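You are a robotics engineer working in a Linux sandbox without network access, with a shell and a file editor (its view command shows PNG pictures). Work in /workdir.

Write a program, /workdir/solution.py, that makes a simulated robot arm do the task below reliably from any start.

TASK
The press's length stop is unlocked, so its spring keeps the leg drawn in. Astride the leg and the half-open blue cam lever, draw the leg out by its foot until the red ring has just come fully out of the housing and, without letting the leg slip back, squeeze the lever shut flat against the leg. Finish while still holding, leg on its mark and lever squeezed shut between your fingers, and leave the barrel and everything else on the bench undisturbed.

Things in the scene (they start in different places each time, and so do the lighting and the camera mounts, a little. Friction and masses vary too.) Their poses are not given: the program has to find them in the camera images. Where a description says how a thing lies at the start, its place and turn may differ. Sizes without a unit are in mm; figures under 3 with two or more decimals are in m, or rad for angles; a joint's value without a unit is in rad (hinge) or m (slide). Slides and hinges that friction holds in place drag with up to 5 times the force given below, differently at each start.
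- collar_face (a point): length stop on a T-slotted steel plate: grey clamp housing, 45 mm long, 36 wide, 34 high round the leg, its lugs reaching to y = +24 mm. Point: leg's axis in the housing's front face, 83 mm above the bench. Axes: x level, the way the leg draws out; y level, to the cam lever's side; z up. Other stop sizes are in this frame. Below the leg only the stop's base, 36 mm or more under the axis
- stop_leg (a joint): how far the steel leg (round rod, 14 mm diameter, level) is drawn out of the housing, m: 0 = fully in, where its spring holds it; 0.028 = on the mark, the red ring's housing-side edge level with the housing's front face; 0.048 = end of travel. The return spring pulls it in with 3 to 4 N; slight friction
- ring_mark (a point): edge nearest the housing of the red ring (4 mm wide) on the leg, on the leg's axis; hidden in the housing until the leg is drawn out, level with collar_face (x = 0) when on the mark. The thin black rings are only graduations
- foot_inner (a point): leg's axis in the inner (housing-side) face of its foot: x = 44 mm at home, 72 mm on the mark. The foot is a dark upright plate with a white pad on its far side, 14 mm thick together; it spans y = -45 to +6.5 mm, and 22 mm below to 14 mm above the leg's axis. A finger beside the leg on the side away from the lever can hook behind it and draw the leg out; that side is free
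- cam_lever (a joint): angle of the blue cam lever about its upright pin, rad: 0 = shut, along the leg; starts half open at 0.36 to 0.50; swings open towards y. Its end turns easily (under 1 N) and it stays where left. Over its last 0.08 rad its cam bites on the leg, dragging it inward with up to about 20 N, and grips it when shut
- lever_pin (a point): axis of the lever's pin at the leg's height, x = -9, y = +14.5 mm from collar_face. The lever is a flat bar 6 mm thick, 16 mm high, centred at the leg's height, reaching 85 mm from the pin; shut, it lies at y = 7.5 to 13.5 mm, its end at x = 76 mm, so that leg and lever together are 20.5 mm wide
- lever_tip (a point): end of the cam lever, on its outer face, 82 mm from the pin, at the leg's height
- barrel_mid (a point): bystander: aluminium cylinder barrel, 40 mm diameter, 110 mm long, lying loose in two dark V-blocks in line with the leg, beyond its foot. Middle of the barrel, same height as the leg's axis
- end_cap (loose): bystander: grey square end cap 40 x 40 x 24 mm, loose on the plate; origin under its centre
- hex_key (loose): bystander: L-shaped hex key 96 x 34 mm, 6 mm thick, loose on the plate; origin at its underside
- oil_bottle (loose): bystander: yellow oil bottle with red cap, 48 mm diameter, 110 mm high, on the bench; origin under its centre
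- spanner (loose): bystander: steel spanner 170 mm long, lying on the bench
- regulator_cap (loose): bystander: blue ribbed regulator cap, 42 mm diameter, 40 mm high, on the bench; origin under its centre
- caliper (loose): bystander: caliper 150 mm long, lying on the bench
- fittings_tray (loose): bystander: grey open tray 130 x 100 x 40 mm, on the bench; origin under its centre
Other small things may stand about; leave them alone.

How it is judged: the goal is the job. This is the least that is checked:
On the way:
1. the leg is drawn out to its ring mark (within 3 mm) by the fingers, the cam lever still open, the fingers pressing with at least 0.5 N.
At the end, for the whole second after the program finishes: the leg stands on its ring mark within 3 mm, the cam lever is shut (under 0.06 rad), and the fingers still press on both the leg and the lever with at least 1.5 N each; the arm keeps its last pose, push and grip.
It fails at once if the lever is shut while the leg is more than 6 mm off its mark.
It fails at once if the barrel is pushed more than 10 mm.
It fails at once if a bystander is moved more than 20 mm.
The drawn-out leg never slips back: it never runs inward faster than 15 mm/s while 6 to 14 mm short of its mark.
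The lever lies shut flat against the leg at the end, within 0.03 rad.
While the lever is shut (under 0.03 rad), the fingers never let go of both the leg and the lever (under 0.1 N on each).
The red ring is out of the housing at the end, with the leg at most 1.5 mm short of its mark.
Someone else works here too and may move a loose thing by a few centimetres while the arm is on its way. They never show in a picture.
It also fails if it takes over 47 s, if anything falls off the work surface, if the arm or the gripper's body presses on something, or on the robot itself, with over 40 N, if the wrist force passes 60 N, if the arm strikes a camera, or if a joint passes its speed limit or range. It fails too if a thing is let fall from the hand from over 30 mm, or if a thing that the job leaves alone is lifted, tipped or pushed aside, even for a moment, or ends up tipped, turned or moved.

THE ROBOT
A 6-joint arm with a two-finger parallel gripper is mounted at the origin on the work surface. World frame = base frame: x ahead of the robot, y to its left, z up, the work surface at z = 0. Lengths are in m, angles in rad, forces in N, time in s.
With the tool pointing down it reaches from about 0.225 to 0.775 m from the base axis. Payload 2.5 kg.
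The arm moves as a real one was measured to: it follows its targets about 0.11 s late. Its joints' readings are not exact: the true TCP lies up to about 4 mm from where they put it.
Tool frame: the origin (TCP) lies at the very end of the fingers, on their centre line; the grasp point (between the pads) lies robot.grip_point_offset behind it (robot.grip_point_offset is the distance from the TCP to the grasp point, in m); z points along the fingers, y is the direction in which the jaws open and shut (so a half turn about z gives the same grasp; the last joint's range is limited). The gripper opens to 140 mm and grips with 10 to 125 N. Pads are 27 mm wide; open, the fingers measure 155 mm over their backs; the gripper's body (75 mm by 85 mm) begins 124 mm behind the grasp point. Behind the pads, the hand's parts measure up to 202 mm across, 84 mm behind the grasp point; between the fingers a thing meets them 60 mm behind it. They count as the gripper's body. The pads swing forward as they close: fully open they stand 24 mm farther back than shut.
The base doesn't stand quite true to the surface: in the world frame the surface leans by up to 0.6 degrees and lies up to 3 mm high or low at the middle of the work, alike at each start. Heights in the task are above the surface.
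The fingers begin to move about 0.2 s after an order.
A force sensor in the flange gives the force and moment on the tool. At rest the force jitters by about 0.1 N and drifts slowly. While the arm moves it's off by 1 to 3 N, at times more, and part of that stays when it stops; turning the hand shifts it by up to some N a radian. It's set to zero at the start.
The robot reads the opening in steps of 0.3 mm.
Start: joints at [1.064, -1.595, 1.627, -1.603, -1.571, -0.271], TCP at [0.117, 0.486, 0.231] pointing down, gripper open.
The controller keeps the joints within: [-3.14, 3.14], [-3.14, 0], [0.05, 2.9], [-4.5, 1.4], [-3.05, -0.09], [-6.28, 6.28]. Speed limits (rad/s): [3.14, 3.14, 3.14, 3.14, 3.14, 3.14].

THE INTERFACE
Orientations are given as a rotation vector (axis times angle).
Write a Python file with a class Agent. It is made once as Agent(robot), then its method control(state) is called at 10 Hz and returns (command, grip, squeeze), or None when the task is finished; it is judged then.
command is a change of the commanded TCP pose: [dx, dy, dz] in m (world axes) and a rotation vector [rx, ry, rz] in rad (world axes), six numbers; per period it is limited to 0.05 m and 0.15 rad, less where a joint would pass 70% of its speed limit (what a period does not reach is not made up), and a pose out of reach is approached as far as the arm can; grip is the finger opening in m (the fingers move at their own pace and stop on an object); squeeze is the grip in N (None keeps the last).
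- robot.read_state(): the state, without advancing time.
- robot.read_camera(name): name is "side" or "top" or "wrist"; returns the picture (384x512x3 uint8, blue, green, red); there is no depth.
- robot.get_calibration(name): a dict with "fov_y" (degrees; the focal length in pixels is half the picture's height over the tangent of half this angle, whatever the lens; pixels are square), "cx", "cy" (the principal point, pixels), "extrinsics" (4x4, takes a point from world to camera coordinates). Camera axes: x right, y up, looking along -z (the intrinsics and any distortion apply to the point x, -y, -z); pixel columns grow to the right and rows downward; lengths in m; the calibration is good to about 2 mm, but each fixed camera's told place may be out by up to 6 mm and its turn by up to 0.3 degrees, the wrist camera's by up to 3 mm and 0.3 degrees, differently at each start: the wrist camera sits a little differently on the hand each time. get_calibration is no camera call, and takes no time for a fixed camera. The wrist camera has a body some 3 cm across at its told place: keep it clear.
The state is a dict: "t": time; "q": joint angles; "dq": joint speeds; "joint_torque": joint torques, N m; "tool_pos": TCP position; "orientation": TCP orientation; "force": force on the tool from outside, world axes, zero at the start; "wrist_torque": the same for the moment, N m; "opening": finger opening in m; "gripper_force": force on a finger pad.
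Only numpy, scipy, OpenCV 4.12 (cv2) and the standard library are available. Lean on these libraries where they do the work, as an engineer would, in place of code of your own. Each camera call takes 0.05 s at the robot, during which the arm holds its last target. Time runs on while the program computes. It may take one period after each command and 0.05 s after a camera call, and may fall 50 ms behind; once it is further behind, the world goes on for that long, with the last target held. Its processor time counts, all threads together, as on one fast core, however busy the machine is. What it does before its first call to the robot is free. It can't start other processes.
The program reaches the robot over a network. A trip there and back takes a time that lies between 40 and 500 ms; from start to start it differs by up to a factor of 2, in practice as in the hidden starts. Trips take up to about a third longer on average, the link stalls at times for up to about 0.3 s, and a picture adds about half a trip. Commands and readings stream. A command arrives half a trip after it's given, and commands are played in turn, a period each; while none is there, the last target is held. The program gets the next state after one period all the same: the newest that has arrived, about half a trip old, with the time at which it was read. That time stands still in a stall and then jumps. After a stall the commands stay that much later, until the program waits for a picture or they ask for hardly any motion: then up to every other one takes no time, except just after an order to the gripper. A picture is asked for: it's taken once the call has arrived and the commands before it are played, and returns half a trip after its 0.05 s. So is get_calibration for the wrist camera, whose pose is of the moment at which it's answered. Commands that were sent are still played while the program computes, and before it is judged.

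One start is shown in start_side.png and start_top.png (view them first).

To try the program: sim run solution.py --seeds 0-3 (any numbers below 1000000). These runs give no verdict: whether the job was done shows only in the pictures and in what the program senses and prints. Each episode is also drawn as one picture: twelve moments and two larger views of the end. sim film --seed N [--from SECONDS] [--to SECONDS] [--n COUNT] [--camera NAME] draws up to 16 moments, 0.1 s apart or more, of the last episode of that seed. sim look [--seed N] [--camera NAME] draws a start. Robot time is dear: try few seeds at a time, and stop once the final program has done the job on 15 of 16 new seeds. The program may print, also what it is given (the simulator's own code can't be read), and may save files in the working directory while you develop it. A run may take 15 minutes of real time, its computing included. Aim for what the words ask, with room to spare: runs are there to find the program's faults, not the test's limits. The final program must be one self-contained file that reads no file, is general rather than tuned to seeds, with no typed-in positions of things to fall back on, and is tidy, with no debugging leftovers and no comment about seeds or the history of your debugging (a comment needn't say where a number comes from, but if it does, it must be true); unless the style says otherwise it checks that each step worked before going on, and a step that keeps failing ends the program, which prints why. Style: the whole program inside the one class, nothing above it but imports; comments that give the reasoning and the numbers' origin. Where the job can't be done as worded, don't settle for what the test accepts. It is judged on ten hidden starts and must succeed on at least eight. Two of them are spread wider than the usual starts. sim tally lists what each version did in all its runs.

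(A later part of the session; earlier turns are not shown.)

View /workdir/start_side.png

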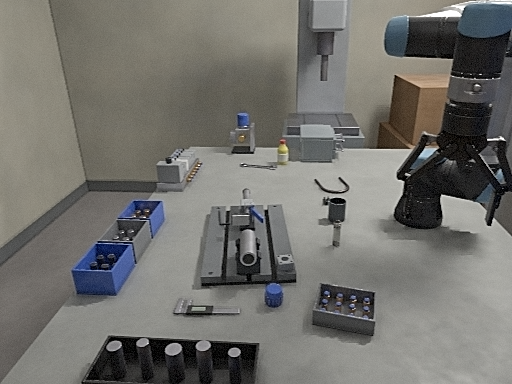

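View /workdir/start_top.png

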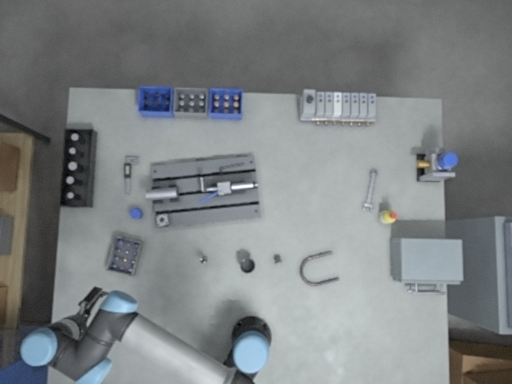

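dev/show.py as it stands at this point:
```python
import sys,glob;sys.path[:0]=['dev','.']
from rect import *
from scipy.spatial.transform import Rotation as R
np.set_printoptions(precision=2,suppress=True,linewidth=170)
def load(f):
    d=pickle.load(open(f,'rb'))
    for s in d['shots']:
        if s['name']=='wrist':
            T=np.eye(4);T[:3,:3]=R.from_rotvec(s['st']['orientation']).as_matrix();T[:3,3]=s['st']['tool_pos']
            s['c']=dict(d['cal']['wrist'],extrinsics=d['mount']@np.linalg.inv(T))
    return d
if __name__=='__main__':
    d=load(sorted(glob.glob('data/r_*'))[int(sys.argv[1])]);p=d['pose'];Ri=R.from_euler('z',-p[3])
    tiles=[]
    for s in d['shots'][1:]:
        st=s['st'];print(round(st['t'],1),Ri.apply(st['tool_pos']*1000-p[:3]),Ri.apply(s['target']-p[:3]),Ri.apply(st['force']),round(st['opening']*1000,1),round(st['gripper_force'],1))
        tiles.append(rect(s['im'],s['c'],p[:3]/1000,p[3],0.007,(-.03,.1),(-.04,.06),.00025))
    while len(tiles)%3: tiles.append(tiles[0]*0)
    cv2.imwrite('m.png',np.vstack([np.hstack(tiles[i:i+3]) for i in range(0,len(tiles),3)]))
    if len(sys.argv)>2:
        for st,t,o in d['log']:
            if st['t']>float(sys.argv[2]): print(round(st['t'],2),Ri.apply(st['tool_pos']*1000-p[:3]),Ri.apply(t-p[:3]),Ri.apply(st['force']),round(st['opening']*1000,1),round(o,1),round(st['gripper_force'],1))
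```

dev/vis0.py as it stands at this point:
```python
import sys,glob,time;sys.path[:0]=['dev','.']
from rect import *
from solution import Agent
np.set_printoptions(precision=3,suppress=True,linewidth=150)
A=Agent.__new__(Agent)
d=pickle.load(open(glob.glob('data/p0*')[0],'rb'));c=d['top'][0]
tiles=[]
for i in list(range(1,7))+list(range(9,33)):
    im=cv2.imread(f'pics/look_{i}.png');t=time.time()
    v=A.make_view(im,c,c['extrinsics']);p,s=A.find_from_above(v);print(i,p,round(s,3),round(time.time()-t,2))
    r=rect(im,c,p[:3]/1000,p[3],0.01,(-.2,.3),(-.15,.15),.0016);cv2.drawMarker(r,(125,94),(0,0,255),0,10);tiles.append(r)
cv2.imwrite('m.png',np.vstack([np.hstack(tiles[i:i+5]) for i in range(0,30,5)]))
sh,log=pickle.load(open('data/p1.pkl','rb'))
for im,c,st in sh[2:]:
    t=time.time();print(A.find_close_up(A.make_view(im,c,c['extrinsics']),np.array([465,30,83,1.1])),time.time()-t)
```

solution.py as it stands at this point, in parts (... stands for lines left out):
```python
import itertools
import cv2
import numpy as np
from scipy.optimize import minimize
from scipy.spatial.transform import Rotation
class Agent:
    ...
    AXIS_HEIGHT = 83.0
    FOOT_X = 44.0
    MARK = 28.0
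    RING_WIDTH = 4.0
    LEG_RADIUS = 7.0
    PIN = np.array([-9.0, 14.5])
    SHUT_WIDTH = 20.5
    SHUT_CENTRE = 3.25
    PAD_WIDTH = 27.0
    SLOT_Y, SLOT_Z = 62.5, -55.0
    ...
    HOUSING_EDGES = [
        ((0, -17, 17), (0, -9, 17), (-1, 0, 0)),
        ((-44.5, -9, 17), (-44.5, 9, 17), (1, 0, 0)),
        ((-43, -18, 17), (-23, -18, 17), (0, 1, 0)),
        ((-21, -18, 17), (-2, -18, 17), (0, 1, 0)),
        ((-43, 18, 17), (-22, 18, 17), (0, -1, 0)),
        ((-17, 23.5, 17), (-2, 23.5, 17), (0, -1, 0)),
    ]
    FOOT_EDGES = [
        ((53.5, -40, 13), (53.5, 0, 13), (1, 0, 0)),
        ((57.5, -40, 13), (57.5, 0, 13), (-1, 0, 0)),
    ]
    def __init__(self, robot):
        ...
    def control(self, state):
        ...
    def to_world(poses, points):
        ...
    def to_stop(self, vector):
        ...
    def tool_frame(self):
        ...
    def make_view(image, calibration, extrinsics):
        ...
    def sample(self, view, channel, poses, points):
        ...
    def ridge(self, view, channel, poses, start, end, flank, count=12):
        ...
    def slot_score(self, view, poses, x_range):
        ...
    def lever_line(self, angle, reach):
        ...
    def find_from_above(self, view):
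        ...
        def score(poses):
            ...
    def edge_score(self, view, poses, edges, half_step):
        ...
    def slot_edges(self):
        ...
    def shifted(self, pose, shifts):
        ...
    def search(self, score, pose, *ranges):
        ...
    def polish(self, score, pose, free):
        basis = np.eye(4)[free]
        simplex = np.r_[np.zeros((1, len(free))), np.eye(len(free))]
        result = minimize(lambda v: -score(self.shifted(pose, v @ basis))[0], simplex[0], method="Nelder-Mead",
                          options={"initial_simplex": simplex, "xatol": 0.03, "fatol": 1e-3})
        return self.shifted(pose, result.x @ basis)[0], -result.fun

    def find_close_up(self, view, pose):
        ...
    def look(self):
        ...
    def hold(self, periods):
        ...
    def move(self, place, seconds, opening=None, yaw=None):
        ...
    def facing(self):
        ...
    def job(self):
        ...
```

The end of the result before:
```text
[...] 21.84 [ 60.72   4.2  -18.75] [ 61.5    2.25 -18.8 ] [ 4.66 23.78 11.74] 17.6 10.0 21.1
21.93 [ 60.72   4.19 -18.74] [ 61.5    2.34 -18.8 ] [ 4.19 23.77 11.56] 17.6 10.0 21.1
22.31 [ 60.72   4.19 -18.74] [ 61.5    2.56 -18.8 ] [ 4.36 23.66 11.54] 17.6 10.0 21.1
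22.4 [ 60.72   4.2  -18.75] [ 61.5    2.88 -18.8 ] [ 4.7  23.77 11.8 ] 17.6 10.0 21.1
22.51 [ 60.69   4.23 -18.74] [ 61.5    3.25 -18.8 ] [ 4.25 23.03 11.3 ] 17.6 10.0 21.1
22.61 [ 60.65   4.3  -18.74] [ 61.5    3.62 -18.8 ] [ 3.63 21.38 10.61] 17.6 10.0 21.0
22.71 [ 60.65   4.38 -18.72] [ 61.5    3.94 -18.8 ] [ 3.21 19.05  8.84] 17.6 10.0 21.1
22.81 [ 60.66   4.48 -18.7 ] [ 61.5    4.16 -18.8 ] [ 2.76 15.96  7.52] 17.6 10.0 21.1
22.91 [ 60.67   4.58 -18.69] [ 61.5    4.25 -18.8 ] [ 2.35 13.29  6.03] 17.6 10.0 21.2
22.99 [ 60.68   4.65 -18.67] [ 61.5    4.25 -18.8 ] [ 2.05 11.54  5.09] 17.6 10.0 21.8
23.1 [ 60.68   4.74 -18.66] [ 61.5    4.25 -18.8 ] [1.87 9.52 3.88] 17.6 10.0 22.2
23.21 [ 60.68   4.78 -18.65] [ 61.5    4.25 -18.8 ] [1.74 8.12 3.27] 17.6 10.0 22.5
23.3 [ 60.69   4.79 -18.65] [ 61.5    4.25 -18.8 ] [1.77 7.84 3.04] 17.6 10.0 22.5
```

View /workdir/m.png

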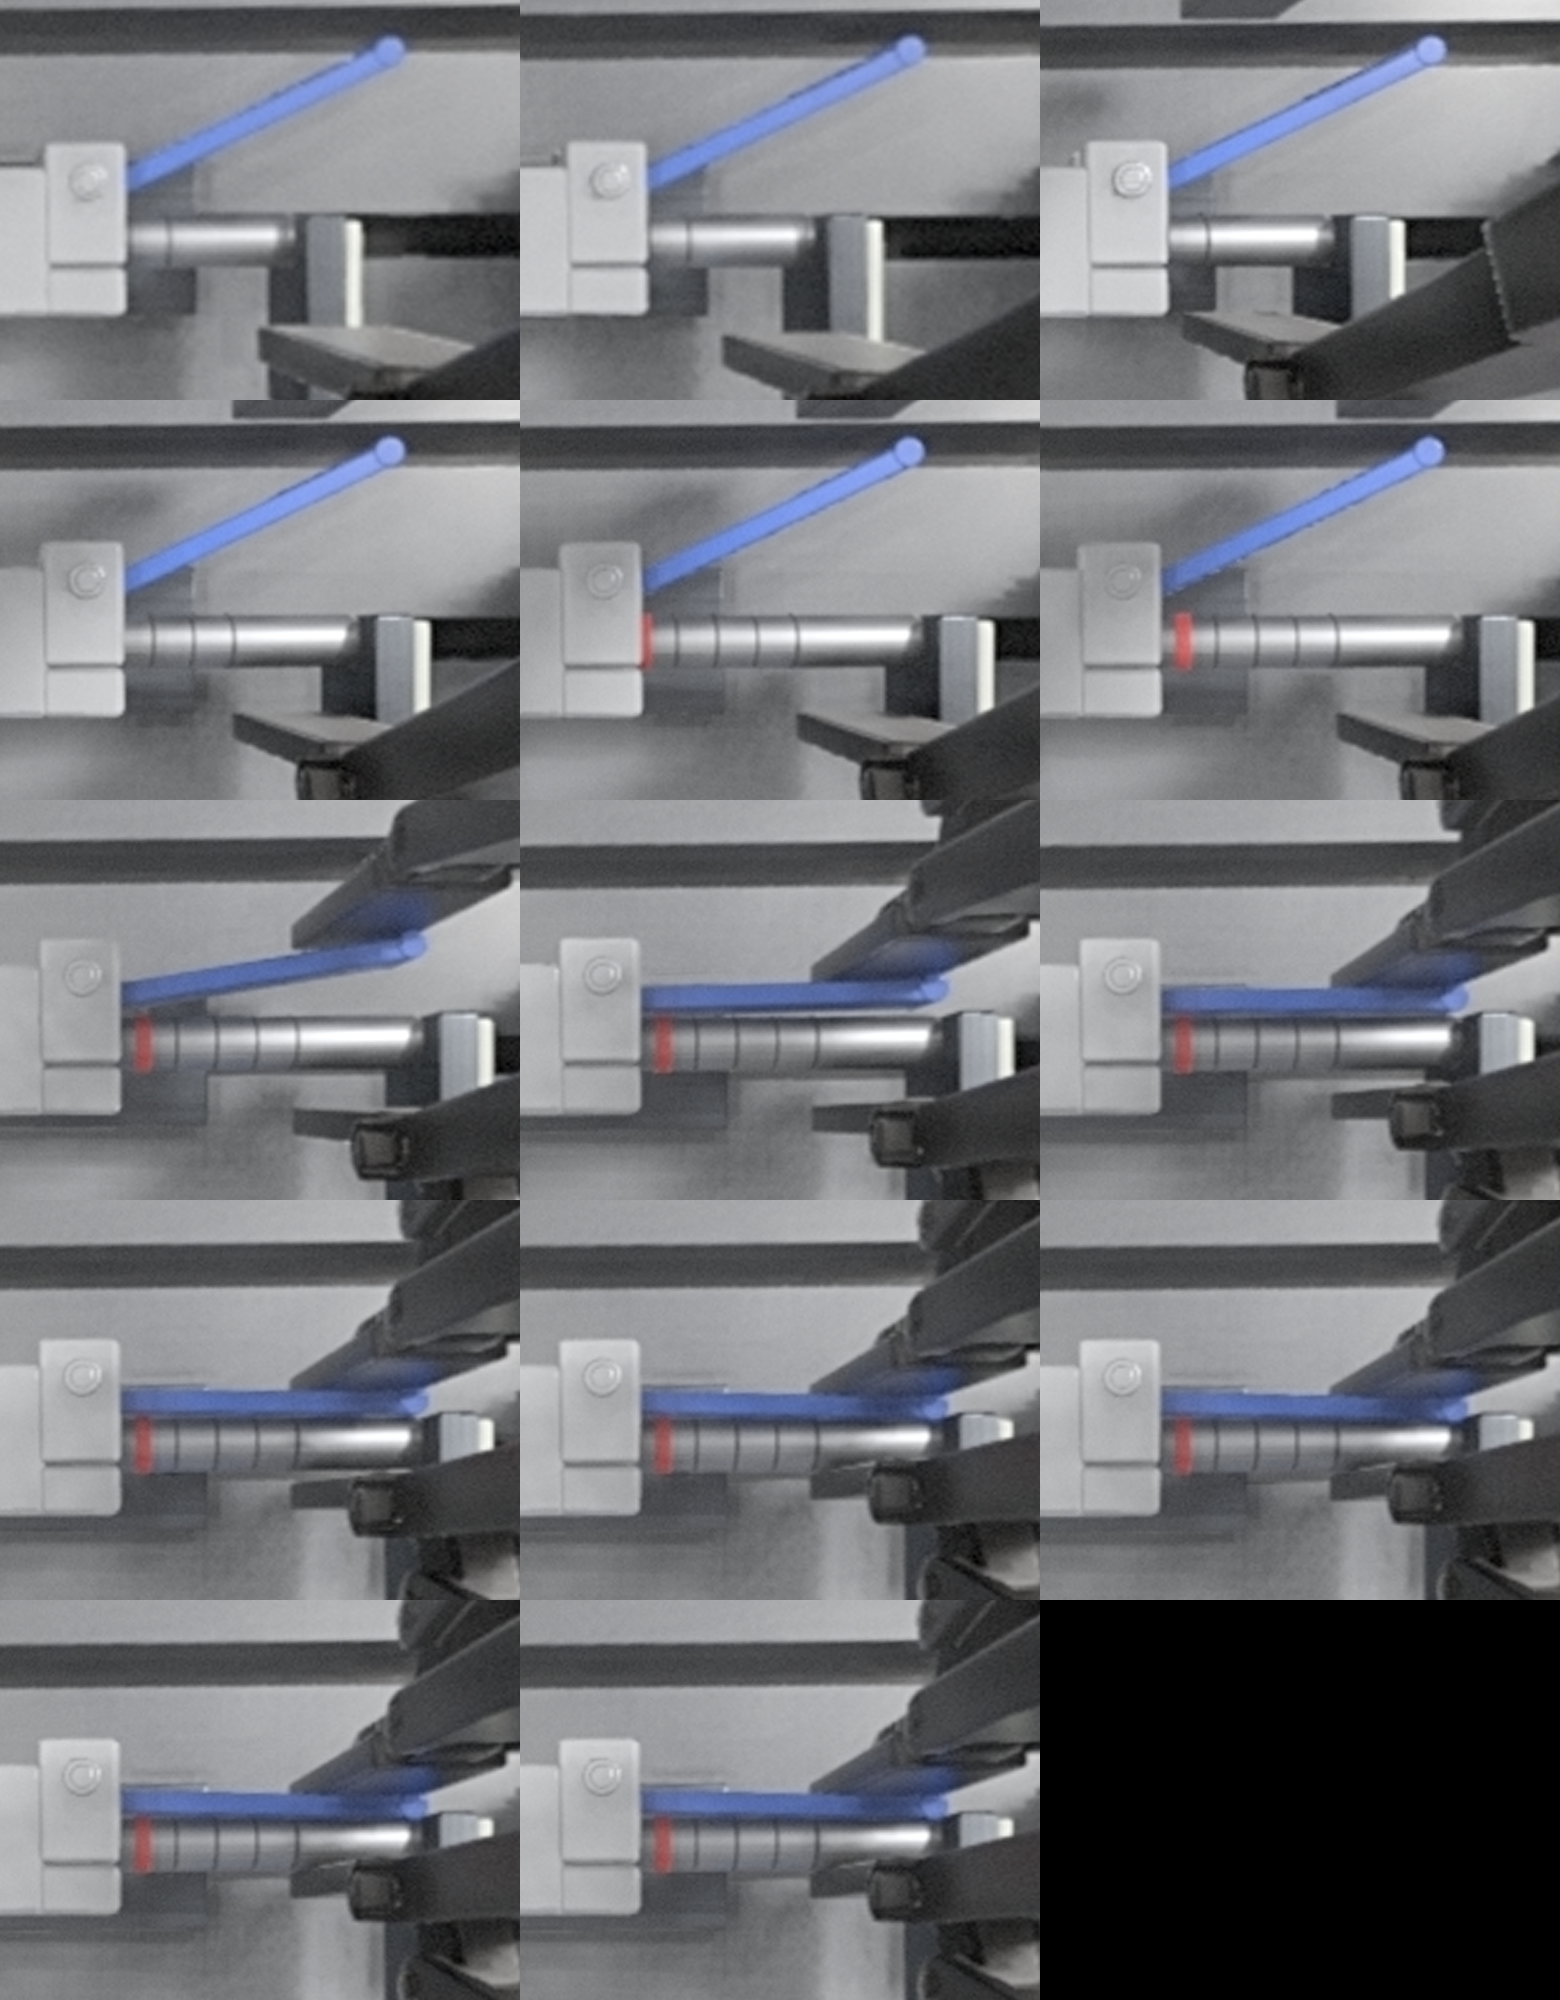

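```bash
cd /workdir; cat > dev/meas.py <<'E'
import sys;sys.path[:0]=['dev','.']
from show import *
from solution import Agent
A=Agent.__new__(Agent)
d=load(sorted(glob.glob('data/r_*'))[int(sys.argv[1])]);p0=d['pose'];Ri=R.from_euler('z',-p0[3])
tiles=[]
for s in d['shots'][2:]:
    v=A.make_view(s['im'],s['c'],s['c']['extrinsics'])
    p,sc=A.polish(lambda p:A.edge_score(v,p,A.HOUSING_EDGES,.8),p0,[0,1])
    xs=np.arange(-4,60,.1)
    def prof(ch): return np.mean([A.sample(v,ch,p,np.c_[xs,xs*0+y,xs*0+np.sqrt(49-y*y)])[0] for y in np.arange(-5,3.1,.5)],0)
    r=prof('red');r=r-np.median(r);m=xs[r>r.max()/2]
    g=cv2.GaussianBlur(prof('grey')[None],(0,0),4)[0];g=g-cv2.GaussianBlur(g[None],(0,0),20)[0]
    from scipy.signal import find_peaks
    gr=xs[find_peaks(-g,height=6)[0]]
    fr=np.mean([A.sample(v,'grey',p,np.c_[xs,xs*0+y,xs*0+17])[0] for y in np.arange(-16,-8,.5)],0)
    fe=xs[np.argmin(np.gradient(cv2.GaussianBlur(fr[None],(0,0),3)[0])[:80])]
    ys=np.arange(0,50,.1);out=[]
    for x in (6,20,36):
        b=np.mean([A.sample(v,'blue',p,np.c_[ys*0+x+k,ys,ys*0+8])[0] for k in np.arange(-3,3.1,.5)],0);b-=np.median(b);mm=ys[b>b.max()/2];out+=[mm[0],mm[-1]]
    print(Ri.apply(p[:3]-p0[:3])[:2],'tcp',Ri.apply(s['st']['tool_pos']*1000-p0[:3])[:2],'front',round(fe,2),'red',int(r.max()),m[[0,-1]],'grad',gr[:5],'lever',np.array(out))
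    tiles.append(rect(s['im'],s['c'],p[:3]/1000,p[3],0.008,(-.01,.09),(-.02,.03),.000125))
cv2.imwrite('m.png',np.vstack([np.hstack(tiles[i:i+2]) for i in range(len(tiles)-8,len(tiles),2)]))
E
python3 dev/meas.py -1
```

View /workdir/m.png

```text
[-0.16 -0.04] tcp [22.04 22.67] front -0.2 red 5 [57.6 59.9] grad [ 2.9 12.5 45.5 55.8] lever [13.8 20.8 20.6 27.4 28.2 35.2]
[-0.63 -0.05] tcp [22. 23.] front -0.1 red 3 [58.9 59.9] grad [ 3.5 12.7 45.5 47.1 57. ] lever [13.9 20.5 20.6 27.1 28.3 35. ]
[-0.48 -0.21] tcp [44.9  23.01] front 0.1 red 1 [42.2 55.9] grad [ 2.5  8.9 18.9 29. ] lever [13.8 20.4 20.6 27.  28.3 34.8]
[-0.42 -0.3 ] tcp [55.81 22.98] front 0.0 red 66 [0.4 3.7] grad [ 1.9  9.7 19.7 29.7 39.8] lever [13.9 20.4 20.6 27.1 28.3 34.8]
[-0.32 -0.33] tcp [60.77 22.98] front 0.0 red 98 [4.1 8.2] grad [ 1.5  5.  14.5 24.6 34.6] lever [13.9 20.4 20.7 27.1 28.3 34.8]
[-0.5  -0.41] tcp [60.8   7.49] front 0.0 red 73 [4.4 8.5] grad [ 1.6 14.7 24.8 34.8 44.9] lever [ 9.7 15.5 12.  17.8 14.5 20.3]
[-0.42 -0.59] tcp [60.81  2.75] front -0.1 red 72 [4.3 8.4] grad [ 1.4 14.6 24.7 34.7 44.8] lever [ 8.3 13.9  8.4 14.2  8.7 14.7]
[-0.48 -0.63] tcp [60.79  3.24] front -0.1 red 71 [4.3 8.4] grad [ 1.5 14.7 24.8 34.8 44.9] lever [ 7.8 13.5  7.7 13.5  7.5 13.4]
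[-0.48 -0.66] tcp [60.78  4.04] front 0.0 red 70 [4.3 8.4] grad [ 1.6 14.7 24.8 34.8 44.9] lever [ 7.6 13.3  7.3 13.1  7.1 12.8]
[-0.55 -0.78] tcp [60.74  4.52] front 0.0 red 70 [4.3 8.4] grad [ 1.3 14.7 24.8 34.8 44.9] lever [ 7.4 13.1  6.8 12.6  6.5 12.3]
[-0.59 -0.95] tcp [60.72  4.19] front -0.1 red 70 [4.4 8.5] grad [ 1.3 14.7 24.8 34.8 44.9] lever [ 7.5 13.1  6.8 12.6  6.3 12.2]
[-0.56 -0.5 ] tcp [60.68  4.79] front 0.0 red 72 [4.3 8.4] grad [ 1.5 14.6 24.7 34.8 44.9] lever [ 7.3 13.   6.6 12.5  6.3 12.2]
[-0.57 -0.53] tcp [60.68  4.79] front 0.0 red 72 [4.3 8.4] grad [ 1.5 14.7 24.7 34.8 44.9] lever [ 7.3 13.   6.6 12.6  6.4 12.2]
```

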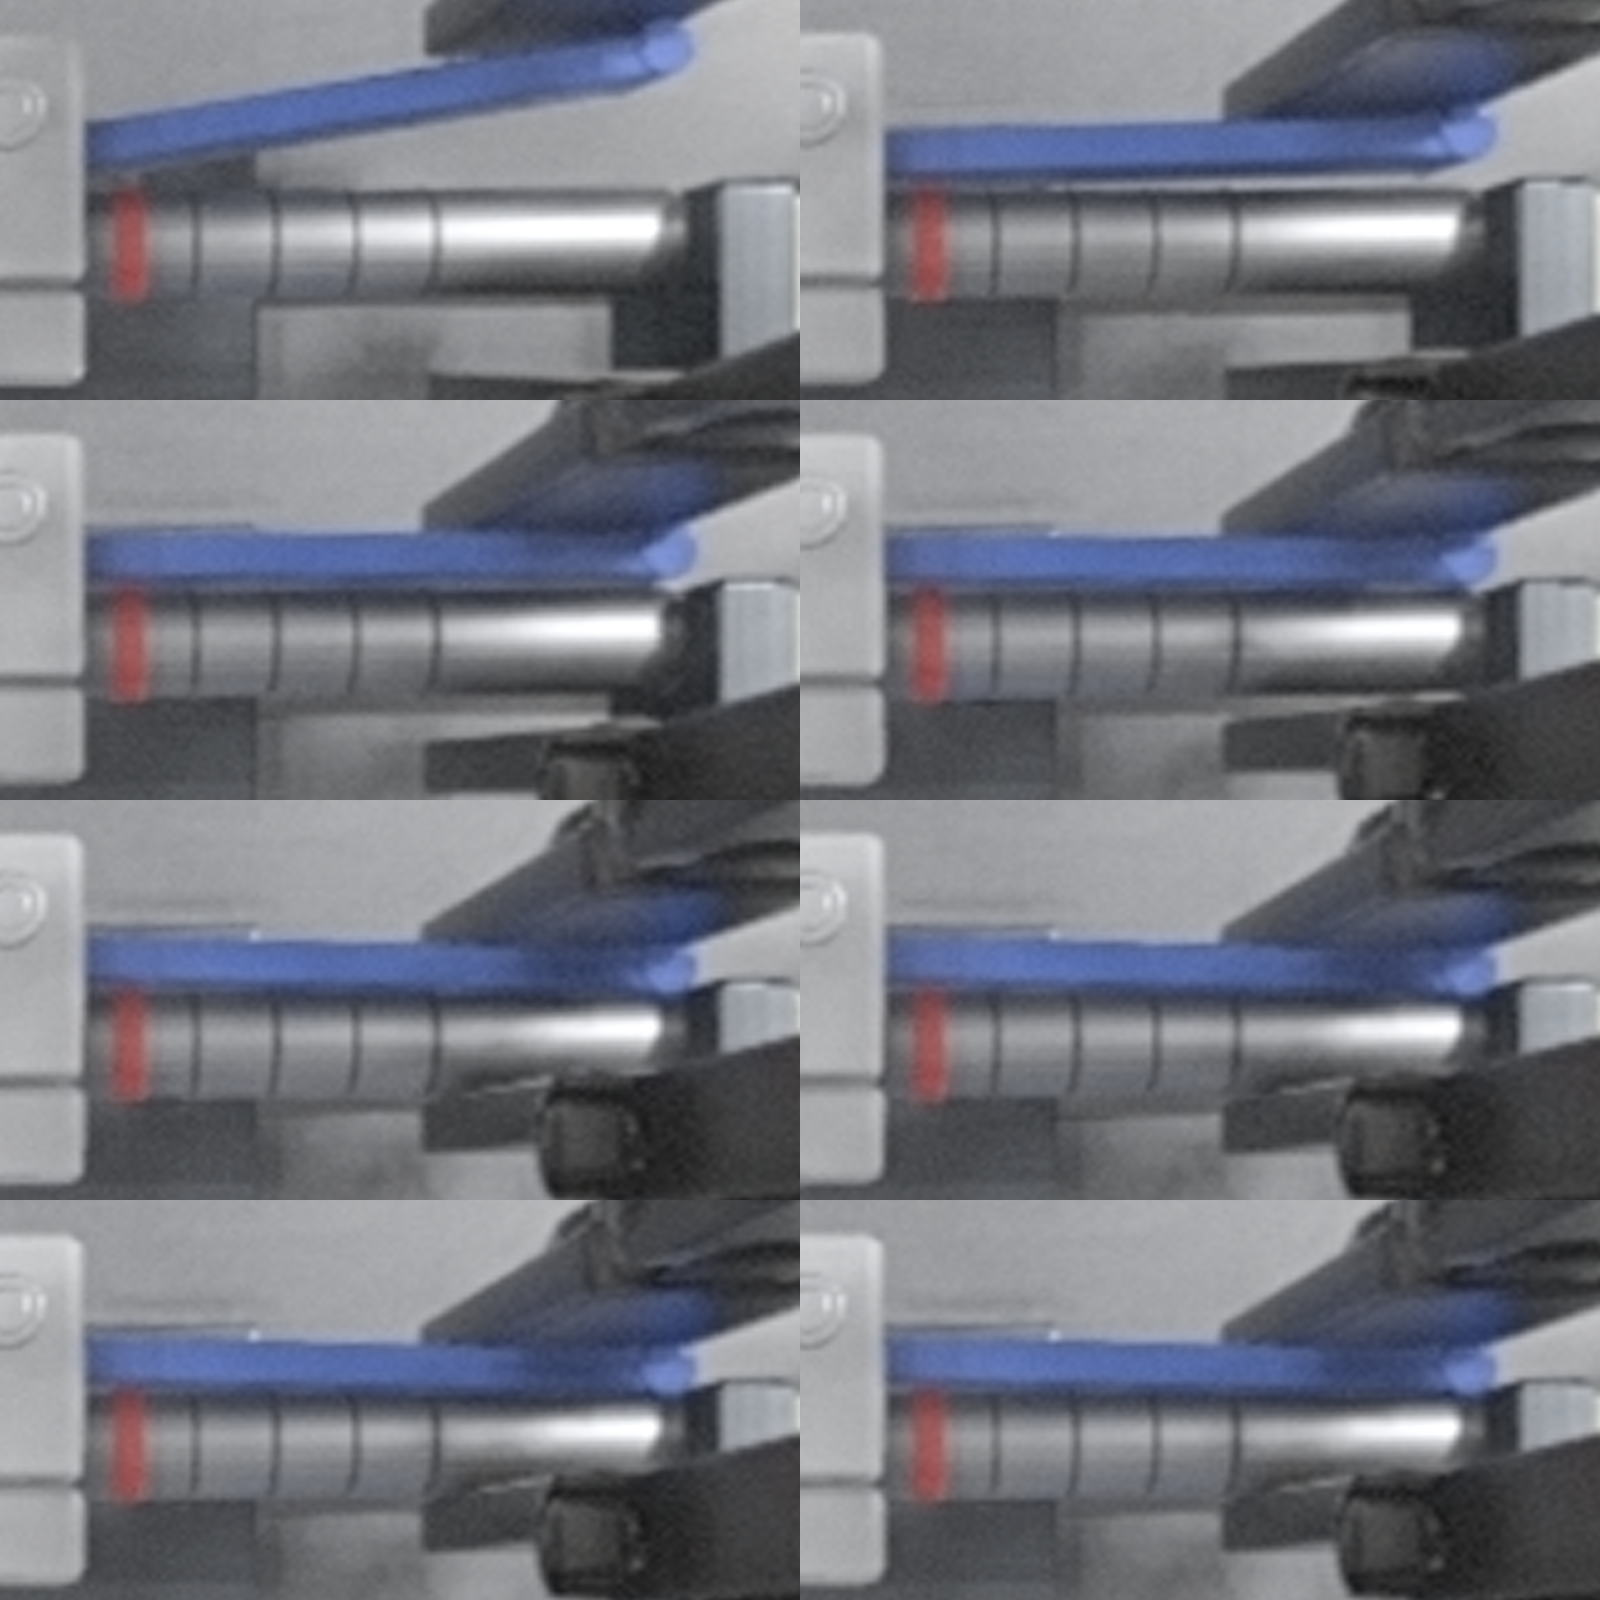

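```bash
cd /workdir; cat > solution.py <<'E'
import itertools

import cv2
import numpy as np
from scipy.optimize import minimize
from scipy.spatial.transform import Rotation


class Agent:
    """Draws the length stop's leg out to its red ring and squeezes the cam lever shut.

    The top camera finds the stop roughly and the wrist camera finely. One finger goes down
    between housing and foot, the other outside the lever. The first draws the leg out by its
    foot and stays hooked behind it while the jaws close, so the leg cannot slip back.

    Lengths are in mm. Places are in the stop's frame: origin collar_face, x the way the leg
    draws out, y to the lever's side, z up. A pose of the stop is world (x, y, z, heading).
    """

    # Sizes from the task's description.
    AXIS_HEIGHT = 83.0
    LEG_RADIUS = 7.0
    FOOT_X = 44.0
    MARK = 28.0
    RING_WIDTH = 4.0
    PIN = (-9.0, 14.5)
    LEVER_TOP = 8.0
    LEVER_REACH = 82.0  # from the pin to lever_tip, where the finger meets an open lever
    LEVER_FACE, LEVER_MIDDLE = -1.0, -4.0  # sideways from the pin: y = 13.5 and 10.5 when shut
    HALF_OPEN = 0.43  # middle of the lever's starting range
    PAD_WIDTH = 27.0

    # The plate's two outer T-slots, measured in wrist pictures.
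    SLOT_Y, SLOT_Z, SLOT_WIDTH = 62.5, -55.0, 11.0

    # Edges seen from above, as (start, end, unit step towards the brighter side): the task's
    # sizes, trimmed to where the edges show in wrist pictures.
    HOUSING_EDGES = [
        ((0, -17, 17), (0, -9, 17), (-1, 0, 0)),
        ((-44.5, -9, 17), (-44.5, 9, 17), (1, 0, 0)),
        ((-43, -18, 17), (-23, -18, 17), (0, 1, 0)),
        ((-21, -18, 17), (-2, -18, 17), (0, 1, 0)),
        ((-43, 18, 17), (-22, 18, 17), (0, -1, 0)),
        ((-17, 23.5, 17), (-2, 23.5, 17), (0, -1, 0)),
    ]
    WHITE_PAD_EDGES = [
        ((53.5, -20, 13), (53.5, 2, 13), (1, 0, 0)),
        ((57.5, -20, 13), (57.5, 2, 13), (-1, 0, 0)),
    ]
    MIN_EDGE_SCORE = 0.6  # true fits score well over 1, plain surfaces 0

    # Jaw settings as (y of the jaws' centre, opening). The wrist camera's mount may put the
    # hand about 4 mm off, so each setting leaves 7 mm or more.
    ASTRIDE = (23.0, 80.0)  # pads at y = -17 and 63; the leg ends at -7, the open lever at 56
    NEARLY_SHUT = (8.0, 44.0)  # pads at -14 and 30; the cam starts to bite at y = 20
    # Leg and lever span y = -7 to 13.5, and the squeezed lever yields about 1 mm more.
    SHUT = (2.75, 14.0)

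    # The ring's inner edge is to stand just clear of the housing: fully out, and in the middle
    # of the allowed -1.5 to +3 mm.
    RING_AIM = 0.8
    # The lever's stop is springy: 20 N was seen to press it almost 0.03 rad past flat.
    SQUEEZE = 10.0
    SIDE_STIFFNESS = 9.0  # N per mm of sideways command with the jaws shut, as measured

    def __init__(self, robot):
        self.robot = robot
        self.state = robot.read_state()
        self.target = 1000 * np.array(self.state["tool_pos"])
        tool_x = Rotation.from_rotvec(self.state["orientation"]).apply([1, 0, 0])
        self.yaw = np.arctan2(tool_x[1], tool_x[0])
        self.opening = 1000 * self.state["opening"]
        self.squeeze = self.SQUEEZE
        self.pose = None
        self.lens = None
        self.mount = None
        self.free_force = None
        self.steps = self.job()

    def control(self, state):
        self.state = state
        try:
            return next(self.steps, None)
        except RuntimeError as error:
            print(f"Gave up at {state['t']:.1f} s: {error}.")
            return None

    # ------------------------------------------------------------------ the job

    def job(self):
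        self.locate_roughly()
        yield from self.hover()
        yield from self.go_astride()
        yield from self.draw_leg()
        yield from self.fold_lever()
        yield from self.squeeze_shut()

    def locate_roughly(self):
        lens = self.robot.get_calibration("top")
        for _ in range(3):
            view = self.make_view(self.robot.read_camera("top"), lens, lens["extrinsics"])
            self.pose = self.find_from_above(view)
            if self.pose is not None:
                return
        raise RuntimeError("the top camera shows no blue lever between T-slots")

    def hover(self):
        """Crosses the bench well above the tallest bystander, then comes down for a close look."""
        # The wrist camera sits on the tool's +x side. Turned to the housing's side, it looks
        # straight down on the ring at the mark and the fingers never hide it. The turn is
        # always clockwise, which keeps the last joint in range.
        yaw = (self.pose[3] + np.pi / 2) % (2 * np.pi) - 1.5 * np.pi
        above = np.array([self.FOOT_X / 2, self.ASTRIDE[0], 140.0])
        # A mean of 0.9 rad/s peaks at 0.135 rad a period, under the 0.15 allowed.
        yield from self.move(above, max(2.5, abs(yaw - self.yaw) / 0.9), yaw=yaw)
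        yield from self.move((*above[:2], 45), 1.0)

    def line_up(self):
        """Brings the pads over their places, until a fresh look agrees with the one before."""
        for attempt in range(5):
            pose = self.find_close_up((yield from self.look()))
            if pose is None:
                continue
            change = np.linalg.norm(pose[:2] - self.pose[:2])
            self.pose = pose
            # Pad midway between housing and foot: 8.5 mm to spare on either side. At z = 35
            # the fingertips clear the housing by 18 mm.
            yaw = self.yaw + (pose[3] - self.yaw) % (2 * np.pi) - np.pi
            yield from self.move((self.FOOT_X / 2, self.ASTRIDE[0], 35), 0.8, self.ASTRIDE[1], yaw)
            if attempt > 0 and change < 2:
                return
        raise RuntimeError("the wrist camera gets no steady fix on the stop")

    def go_astride(self):
        # Grasp point level with the leg's axis: the tips stay 17 mm above the stop's base.
        depth = -1000 * self.robot.grip_point_offset
        for _ in range(2):
            yield from self.line_up()
            x, y, height = self.commanded_place()
            self.free_force = np.array(self.state["force"])
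            # In free motion the force is off by a few N; 10 N upward is a real contact.
            for command in self.move((x, y, depth), 2.0):
                if self.load()[2] > 10:
                    break
                yield command
            else:
                yield from self.look()
                if np.linalg.norm(self.load()) < 6 and abs(self.actual_place()[2] - depth) < 2:
                    self.free_force = np.array(self.state["force"])
                    return
            yield from self.move((x, y, height), 0.8)
        raise RuntimeError("the fingers meet something on their way down beside the leg")

    def draw_leg(self):
        # Stopping 1.5 mm short by dead reckoning leaves the last part to be done by sight.
        x, y, z = self.commanded_place()
        yield from self.move((self.FOOT_X - self.PAD_WIDTH / 2 + self.MARK - 1.5, y, z), 2.2)
        unseen = 0
        for _ in range(6):
            ring, _ = self.read_stop((yield from self.look()))
            if ring is None:
                unseen += 1
                if unseen == 3:
                    raise RuntimeError("the red ring does not come out of the housing")
                # A ring still hidden is at least this far short of its mark.
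                step = self.RING_WIDTH - 1
            else:
                step = self.RING_AIM - ring
                if abs(step) < 0.4:
                    return
            yield from self.nudge(step, 0)
        raise RuntimeError("the ring does not settle on its mark")

    def fold_lever(self):
        """Folds the lever to just short of its bite and centres the jaws on leg and lever."""
        x, _, z = self.commanded_place()
        yield from self.move((x, self.NEARLY_SHUT[0], z), 2.0, self.NEARLY_SHUT[1])
        for _ in range(3):
            ring, angle = self.read_stop((yield from self.look()))
            if ring is None or angle > self.HALF_OPEN - 0.1:
                continue
            if abs(self.RING_AIM - ring) < 0.6:
                break
            yield from self.nudge(self.RING_AIM - ring, 0)
        else:
            raise RuntimeError("the lever does not fold with the leg held on its mark")
        # The lever's tip rests on the pad, so its angle tells where the pad really is. That
        # takes the error of the camera's mount out of the sideways position.
        seen = self.lever_point(angle, self.LEVER_REACH, self.LEVER_FACE)[1]
        believed = self.actual_place()[1] + 1000 * self.state["opening"] / 2
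        x, _, z = self.commanded_place()
        centre = self.SHUT[0] + np.clip(believed - seen, -5, 5)
        # At 38 mm open round this centre, the pad is still just short of the bite.
        yield from self.move((x, centre, z), 0.8, 38)

    def squeeze_shut(self):
        yield from self.move(self.commanded_place(), 2.5, self.SHUT[1])
        for _ in range(6):
            yield from self.hold(2)
            ring, angle = self.read_stop((yield from self.look()))
            # The sideways load is the lever pad's push less the leg pad's.
            imbalance = self.load()[1]
            grip = self.state["gripper_force"]
            if abs(imbalance) > 3.5:
                yield from self.nudge(0, np.clip(imbalance / self.SIDE_STIFFNESS, -1.5, 1.5))
            elif angle > 0.015 or grip < 0.7 * self.SQUEEZE:
                self.squeeze += 4
            elif ring is None or abs(ring - self.RING_AIM) > 2:
                raise RuntimeError("the leg left its mark as the cam bit")
            else:
                print(f"Done: ring {ring:.1f} mm clear of the housing, lever at {angle:.3f} rad, "
                      f"grip {grip:.1f} N, sideways load {imbalance:.1f} N.")
                return
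        raise RuntimeError("the lever does not shut flat with both fingers pressing")

    # ------------------------------------------------------------------ motion

    def hold(self, periods):
        for _ in range(periods):
            yield np.zeros(6), self.opening / 1000, self.squeeze

    def move(self, place, seconds, opening=None, yaw=None):
        """Eases the TCP to a place in a straight line, with opening and yaw keeping step."""
        shift = self.to_world(self.pose, place)[0] - self.target
        turn = 0.0 if yaw is None else yaw - self.yaw
        widen = 0.0 if opening is None else opening - self.opening
        phase = np.linspace(0, 1, int(np.ceil(10 * seconds)) + 1)
        for share in np.diff(phase**2 * (3 - 2 * phase)):
            self.target = self.target + share * shift
            self.yaw += share * turn
            self.opening += share * widen
            yield np.r_[share * shift / 1000, 0, 0, share * turn], self.opening / 1000, self.squeeze

    def nudge(self, dx, dy):
        """A small correction, at under 8 mm/s so that the leg is never let run inward."""
        yield from self.move(self.commanded_place() + (dx, dy, 0), max(0.4, np.hypot(dx, dy) / 5))

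    # ------------------------------------------------------------------ frames

    @staticmethod
    def to_world(poses, points):
        """World coordinates of every point under every pose of the stop."""
        x, y, z, heading = (np.asarray(poses)[..., i, None] for i in range(4))
        px, py, pz = np.reshape(points, (-1, 3)).T
        cos, sin = np.cos(heading), np.sin(heading)
        return np.stack([x + cos * px - sin * py, y + sin * px + cos * py, z + pz], -1)

    def in_stop_axes(self, vector):
        return Rotation.from_euler("z", -self.pose[3]).apply(vector)

    def commanded_place(self):
        return self.in_stop_axes(self.target - self.pose[:3])

    def actual_place(self):
        return self.in_stop_axes(1000 * np.array(self.state["tool_pos"]) - self.pose[:3])

    def load(self):
        """Force on the hand since it last hung free; turning the hand shifts the sensor's zero."""
        return self.in_stop_axes(self.state["force"] - self.free_force)

    def lever_point(self, angle, reach, sideways):
        """A point on the lever's top, so far along it and so far sideways from the pin."""
        cos, sin = np.cos(angle), np.sin(angle)
        return np.array([self.PIN[0] + reach * cos - sideways * sin,
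                         self.PIN[1] + reach * sin + sideways * cos, self.LEVER_TOP])

    # ------------------------------------------------------------------ pictures

    def look(self):
        """A wrist view with the arm at rest.

        A picture waits for all commands to be played, so afterwards self.state is up to date
        however slow the link is.
        """
        for _ in range(4):
            yield from self.hold(4)
            image = self.robot.read_camera("wrist")
            self.state = self.robot.read_state()
            if np.abs(self.state["dq"]).max() < 0.01:
                break
        else:
            raise RuntimeError("the arm does not come to rest")
        tool = np.eye(4)
        tool[:3, :3] = Rotation.from_rotvec(self.state["orientation"]).as_matrix()
        tool[:3, 3] = self.state["tool_pos"]
        if self.lens is None:
            # The camera is fixed to the hand: asking once saves a trip at every later picture.
            self.lens = self.robot.get_calibration("wrist")
            self.mount = np.asarray(self.lens["extrinsics"]) @ tool
        return self.make_view(image, self.lens, self.mount @ np.linalg.inv(tool))

    @staticmethod
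    def make_view(image, lens, extrinsics):
        """The picture's grey, blueness and redness, and the projection from world mm to pixels."""
        focal = image.shape[0] / 2 / np.tan(np.radians(lens["fov_y"]) / 2)
        intrinsics = np.array([[focal, 0, lens["cx"]], [0, focal, lens["cy"]], [0, 0, 1]])
        camera = np.diag([1, -1, -1]) @ np.asarray(extrinsics)[:3] @ np.diag([1, 1, 1, 1000])
        blue, green, red = cv2.split(image.astype(np.float32))
        return {"projection": intrinsics @ camera,
                "grey": cv2.GaussianBlur((blue + green + red) / 3, (0, 0), 0.6),
                "blue": blue - (red + green) / 2,
                "red": red - (blue + green) / 2}

    def sample(self, view, channel, poses, points):
        """The channel's value at points of the stop: a row for each pose."""
        projection = view["projection"]
        rays = self.to_world(np.atleast_2d(poses), points) @ projection[:, :3].T + projection[:, 3]
        pixels = (rays[..., :2] / rays[..., 2:]).astype(np.float32)
        return cv2.remap(view[channel], pixels, None, cv2.INTER_LINEAR, borderMode=cv2.BORDER_REPLICATE)

    # ------------------------------------------------------------------ top camera

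    def find_from_above(self, view):
        """Tries each small blue patch as the lever, at every heading; None if nothing fits."""
        # The lever is 2 pixels wide here, and how blue it looks depends on the light.
        thin_blue = cv2.morphologyEx(view["blue"], cv2.MORPH_TOPHAT, np.ones((7, 7), np.uint8))
        patches = []
        for level in (8, 13, 20):
            _, _, stats, centres = cv2.connectedComponentsWithStats(np.uint8(thin_blue > level))
            areas = stats[:, cv2.CC_STAT_AREA]
            patches.extend(centres[(areas >= 8) & (areas < 200)])
        projection = view["projection"]
        height = self.AXIS_HEIGHT + self.LEVER_TOP
        to_plane = np.linalg.inv(np.c_[projection[:, :2], projection[:, 2:] @ (height, 1)])
        # The lever shows from about 10 mm past its pin to its end, so the patch's centre is at 48.
        middle = self.lever_point(self.HALF_OPEN, 48, self.LEVER_MIDDLE)
        origins = [(-middle[0], dy - middle[1], 0) for dy in (-5, 0, 5)]
        headings = np.radians(np.arange(0, 360, 2))
        best, best_score = None, 0.08
        for patch in patches:
            spot = cv2.perspectiveTransform(patch.reshape(1, 1, 2), to_plane).ravel()
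            if not 225 < np.linalg.norm(spot) < 775:
                continue  # out of the arm's reach
            turns = np.array([(*spot, self.AXIS_HEIGHT, heading) for heading in headings])
            poses = np.c_[self.to_world(turns, origins).reshape(-1, 3), headings.repeat(len(origins))]
            scores = self.layout_score(view, poses)
            if scores.max() > best_score:
                best, best_score = poses[scores.argmax()], scores.max()
        return best

    def layout_score(self, view, poses):
        """From 0 to 1: how well a blue streak and two dark slots lie where each pose puts them."""
        def line_and_flanks(channel, start, end, flank):
            line = np.linspace(start, end, 16)
            return [self.sample(view, channel, poses, line + k * np.array(flank)) for k in (0, 1, -1)]

        ends = [self.lever_point(self.HALF_OPEN, reach, self.LEVER_MIDDLE) for reach in (18, 80)]
        blue, left, right = line_and_flanks("blue", *ends, (-6, 14, 0))
        score = np.clip((blue - np.maximum(left, right)) / 30, 0, 1).mean(1)
        for y in (-self.SLOT_Y, self.SLOT_Y):
            grey, left, right = line_and_flanks("grey", (-120, y, self.SLOT_Z), (220, y, self.SLOT_Z), (0, 12, 0))
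            score = score * np.sqrt(np.clip(1 - grey / (np.minimum(left, right) + 1), 0, 1).mean(1))
        return score

    # ------------------------------------------------------------------ wrist camera

    def find_close_up(self, view):
        """Fits the stop's edges near the present pose; None if they aren't there."""
        slots = [((x, y + k * self.SLOT_WIDTH / 2, self.SLOT_Z),
                  (x + 70, y + k * self.SLOT_WIDTH / 2, self.SLOT_Z), (0, k, 0))
                 for y in (-self.SLOT_Y, self.SLOT_Y) for k in (-1, 1) for x in (-110, -30)]
        parts = self.HOUSING_EDGES + self.WHITE_PAD_EDGES
        # The long slots give the heading; the housing and the foot give the place. The ranges
        # are twice the top camera's error of about 15 mm and 0.06 rad.
        pose = self.search(view, slots, 3.0, self.pose, [0], range(-30, 31, 2), [0], np.arange(-12, 13, 1.5))
        pose = self.search(view, parts, 1.5, pose, range(-35, 36), range(-4, 5), [-6, 0, 6], [0])
        pose[3] = self.polish(view, slots, pose, free=[1, 2, 3])[3]
        pose = self.polish(view, parts, pose, free=[0, 1, 2])
        found = all(self.edge_score(view, edges, 0.8, pose)[0] > self.MIN_EDGE_SCORE
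                    for edges in (self.HOUSING_EDGES, self.WHITE_PAD_EDGES))
        # Bench, joint readings and camera mount together may shift the height by about 10 mm.
        return pose if found and abs(pose[2] - self.AXIS_HEIGHT) < 15 else None

    def edge_score(self, view, edges, half_step, poses):
        """Mean contrast across the edges, compressed so that no one glint outweighs the rest."""
        points = np.concatenate([np.linspace(start, end, 8) for start, end, _ in edges])
        steps = half_step * np.repeat([step for _, _, step in edges], 8, axis=0)
        bright, dark = (self.sample(view, "grey", poses, points + k * steps) for k in (1, -1))
        return np.arcsinh((bright - dark) / 20).mean(1)

    def shifted(self, pose, shifts):
        """Poses moved by rows of (x, y, z, turn); turns are in 0.01 rad, which weighs like 1 mm."""
        shifts = np.atleast_2d(shifts)
        return np.c_[self.to_world(pose, shifts[:, :3]), pose[3] + shifts[:, 3] / 100]

    def search(self, view, edges, half_step, pose, *ranges):
        poses = self.shifted(pose, list(itertools.product(*ranges)))
        return poses[self.edge_score(view, edges, half_step, poses).argmax()]

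    def polish(self, view, edges, pose, free):
        """The nearest best fit along the free axes, taking contrast about a pixel either side."""
        axes = np.eye(4)[free]
        simplex = np.r_[np.zeros((1, len(free))), np.eye(len(free))]
        result = minimize(lambda v: -self.edge_score(view, edges, 0.8, self.shifted(pose, v @ axes))[0],
                          simplex[0], method="Nelder-Mead",
                          options={"initial_simplex": simplex, "xatol": 0.03, "fatol": 1e-3})
        return self.shifted(pose, result.x @ axes)[0]

    def read_stop(self, view):
        """The x of the ring's inner edge (None while hidden) and the lever's angle.

        Both are read against the housing in the same picture, so neither the joints' errors
        nor the camera mount's enter.
        """
        near = np.arange(-2, 2.1, 0.5)
        pose = self.search(view, self.HOUSING_EDGES, 0.8, self.pose, near, near, [0], [0])
        pose = self.polish(view, self.HOUSING_EDGES, pose, free=[0, 1])
        return self.read_ring(view, pose), self.read_lever(view, pose)

    def read_ring(self, view, pose):
        # Redness along the top of the leg. The ring's outer edge is used, since the housing
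        # hides the inner one until the leg is on its mark.
        xs, ys = np.meshgrid(np.arange(-2, 25, 0.1), np.arange(-5, 3.1, 0.5))
        points = np.stack([xs, ys, np.sqrt(self.LEG_RADIUS**2 - ys**2)], -1)
        redness = self.sample(view, "red", pose, points).reshape(xs.shape).mean(0)
        redness -= np.median(redness)
        if redness.max() < 20:  # bare steel stays under 10, the ring gives 50 or more
            return None
        return xs[0, redness > redness.max() / 2].max() - self.RING_WIDTH

    def read_lever(self, view, pose):
        # The step in blueness across the lever's outer top edge, between housing and finger.
        angles = np.arange(-0.06, 0.6, 0.002)
        reaches = np.arange(20.0, 45.0)
        inside, outside = (
            self.sample(view, "blue", pose,
                        [self.lever_point(a, r, self.LEVER_FACE + k) for a in angles for r in reaches])
            for k in (-1, 1))
        return angles[(inside - outside).reshape(len(angles), -1).mean(1).argmax()]
E
cat > dev/vis1.py <<'E'
import sys,glob,time;sys.path[:0]=['dev','.']
from show import *
from solution import Agent
np.set_printoptions(precision=3)
A=Agent.__new__(Agent)
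d=pickle.load(open(glob.glob('data/p0*')[0],'rb'));c=d['top'][0]
for i in list(range(1,7))+list(range(9,33)):
    im=cv2.imread(f'pics/look_{i}.png');t=time.time()
    v=A.make_view(im,c,c['extrinsics']);p=A.find_from_above(v);t=time.time()-t;s=A.layout_score(v,p)
    u=proj(c,A.to_world(p,[30,30,8])[0]/1000).astype(int);v['blue'][u[1]-14:u[1]+15,u[0]-14:u[0]+15]=np.median(v['blue'])
    print(i,p,s,round(t,2),A.find_from_above(v))
d=load(sorted(glob.glob('data/r_*'))[0]);A.pose=d['pose']
for k,s in enumerate(d['shots'][1:]):
    v=A.make_view(s['im'],s['c'],s['c']['extrinsics']);t=time.time()
    print(A.read_stop(v),round(time.time()-t,3),A.find_close_up(v) if k<3 else '')
E
python3 dev/vis1.py
```

```text
1 [484.84   23.189  83.      1.012] [0.508] 0.13 None
2 [627.079 -50.346  83.      2.059] [0.464] 0.19 None
3 [604.466   0.654  83.      1.257] [0.356] 0.14 None
4 [ 600.517 -152.534   83.       1.571] [0.356] 0.12 None
5 [473.88   32.402  83.      1.431] [0.234] 0.16 None
6 [463.295 104.654  83.      1.326] [0.292] 0.19 None
9 [610.338   4.444  83.      1.955] [0.219] 0.18 None
10 [562.94   98.354  83.      1.361] [0.548] 0.16 None
11 [521.699 -16.003  83.      1.641] [0.363] 0.05 None
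12 [ 604.672 -130.674   83.       1.466] [0.427] 0.17 None
13 [ 609.299 -189.069   83.       0.908] [0.42] 0.13 None
14 [ 522.656 -147.085   83.       0.628] [0.429] 0.16 None
15 [563.499  32.974  83.      1.361] [0.407] 0.15 None
16 [553.942 -37.642  83.      1.326] [0.287] 0.1 None
17 [ 485.694 -132.384   83.       1.361] [0.495] 0.15 None
18 [565.143  85.682  83.      1.606] [0.327] 0.15 None
19 [487.476 101.726  83.      1.536] [0.481] 0.15 None
20 [577.442 -31.226  83.      1.85 ] [0.281] 0.08 None
21 [595.23  -58.122  83.      1.012] [0.579] 0.18 None
22 [596.445 -44.3    83.      1.222] [0.337] 0.08 None
23 [ 641.735 -113.536   83.       1.466] [0.433] 0.1 None
24 [ 588.04  -122.388   83.       1.187] [0.284] 0.09 None
25 [652.4    -4.711  83.      1.85 ] [0.43] 0.18 None
26 [ 533.811 -107.773   83.       1.012] [0.443] 0.17 None
27 [ 459.031 -174.988   83.       1.047] [0.24] 0.16 None
28 [ 512.231 -228.134   83.       0.977] [0.245] 0.11 None
29 [509.495 -44.527  83.      1.955] [0.314] 0.1 None
30 [ 486.679 -168.139   83.       0.873] [0.503] 0.07 None
31 [477.359  40.722  83.      1.676] [0.541] 0.11 None
32 [475.703 -91.85   83.      1.152] [0.357] 0.16 None
(None, np.float64(0.44800000000000045)) 0.068 [630.094 -44.808  78.172   2.034]
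(None, np.float64(0.44400000000000045)) 0.066 [629.944 -44.831  77.974   2.035]
(None, np.float64(0.44200000000000045)) 0.068 [630.112 -45.363  78.116   2.037]
(None, np.float64(0.43800000000000044)) 0.064 
(np.float64(-0.2999999999999954), np.float64(0.43800000000000044)) 0.062 
(np.float64(4.20000000000001), np.float64(0.44200000000000045)) 0.063 
(np.float64(4.500000000000009), np.float64(0.1500000000000002)) 0.062 
(np.float64(4.400000000000009), np.float64(0.02600000000000008)) 0.062 
(np.float64(4.400000000000009), np.float64(-0.0019999999999999463)) 0.062 
(np.float64(4.400000000000009), np.float64(-0.01599999999999996)) 0.061 
(np.float64(4.400000000000009), np.float64(-0.02999999999999997)) 0.062 
(np.float64(4.400000000000009), np.float64(-0.02999999999999997)) 0.064 
(np.float64(4.400000000000009), np.float64(-0.03199999999999997)) 0.065 
(np.float64(4.400000000000009), np.float64(-0.03199999999999997)) 0.064
```

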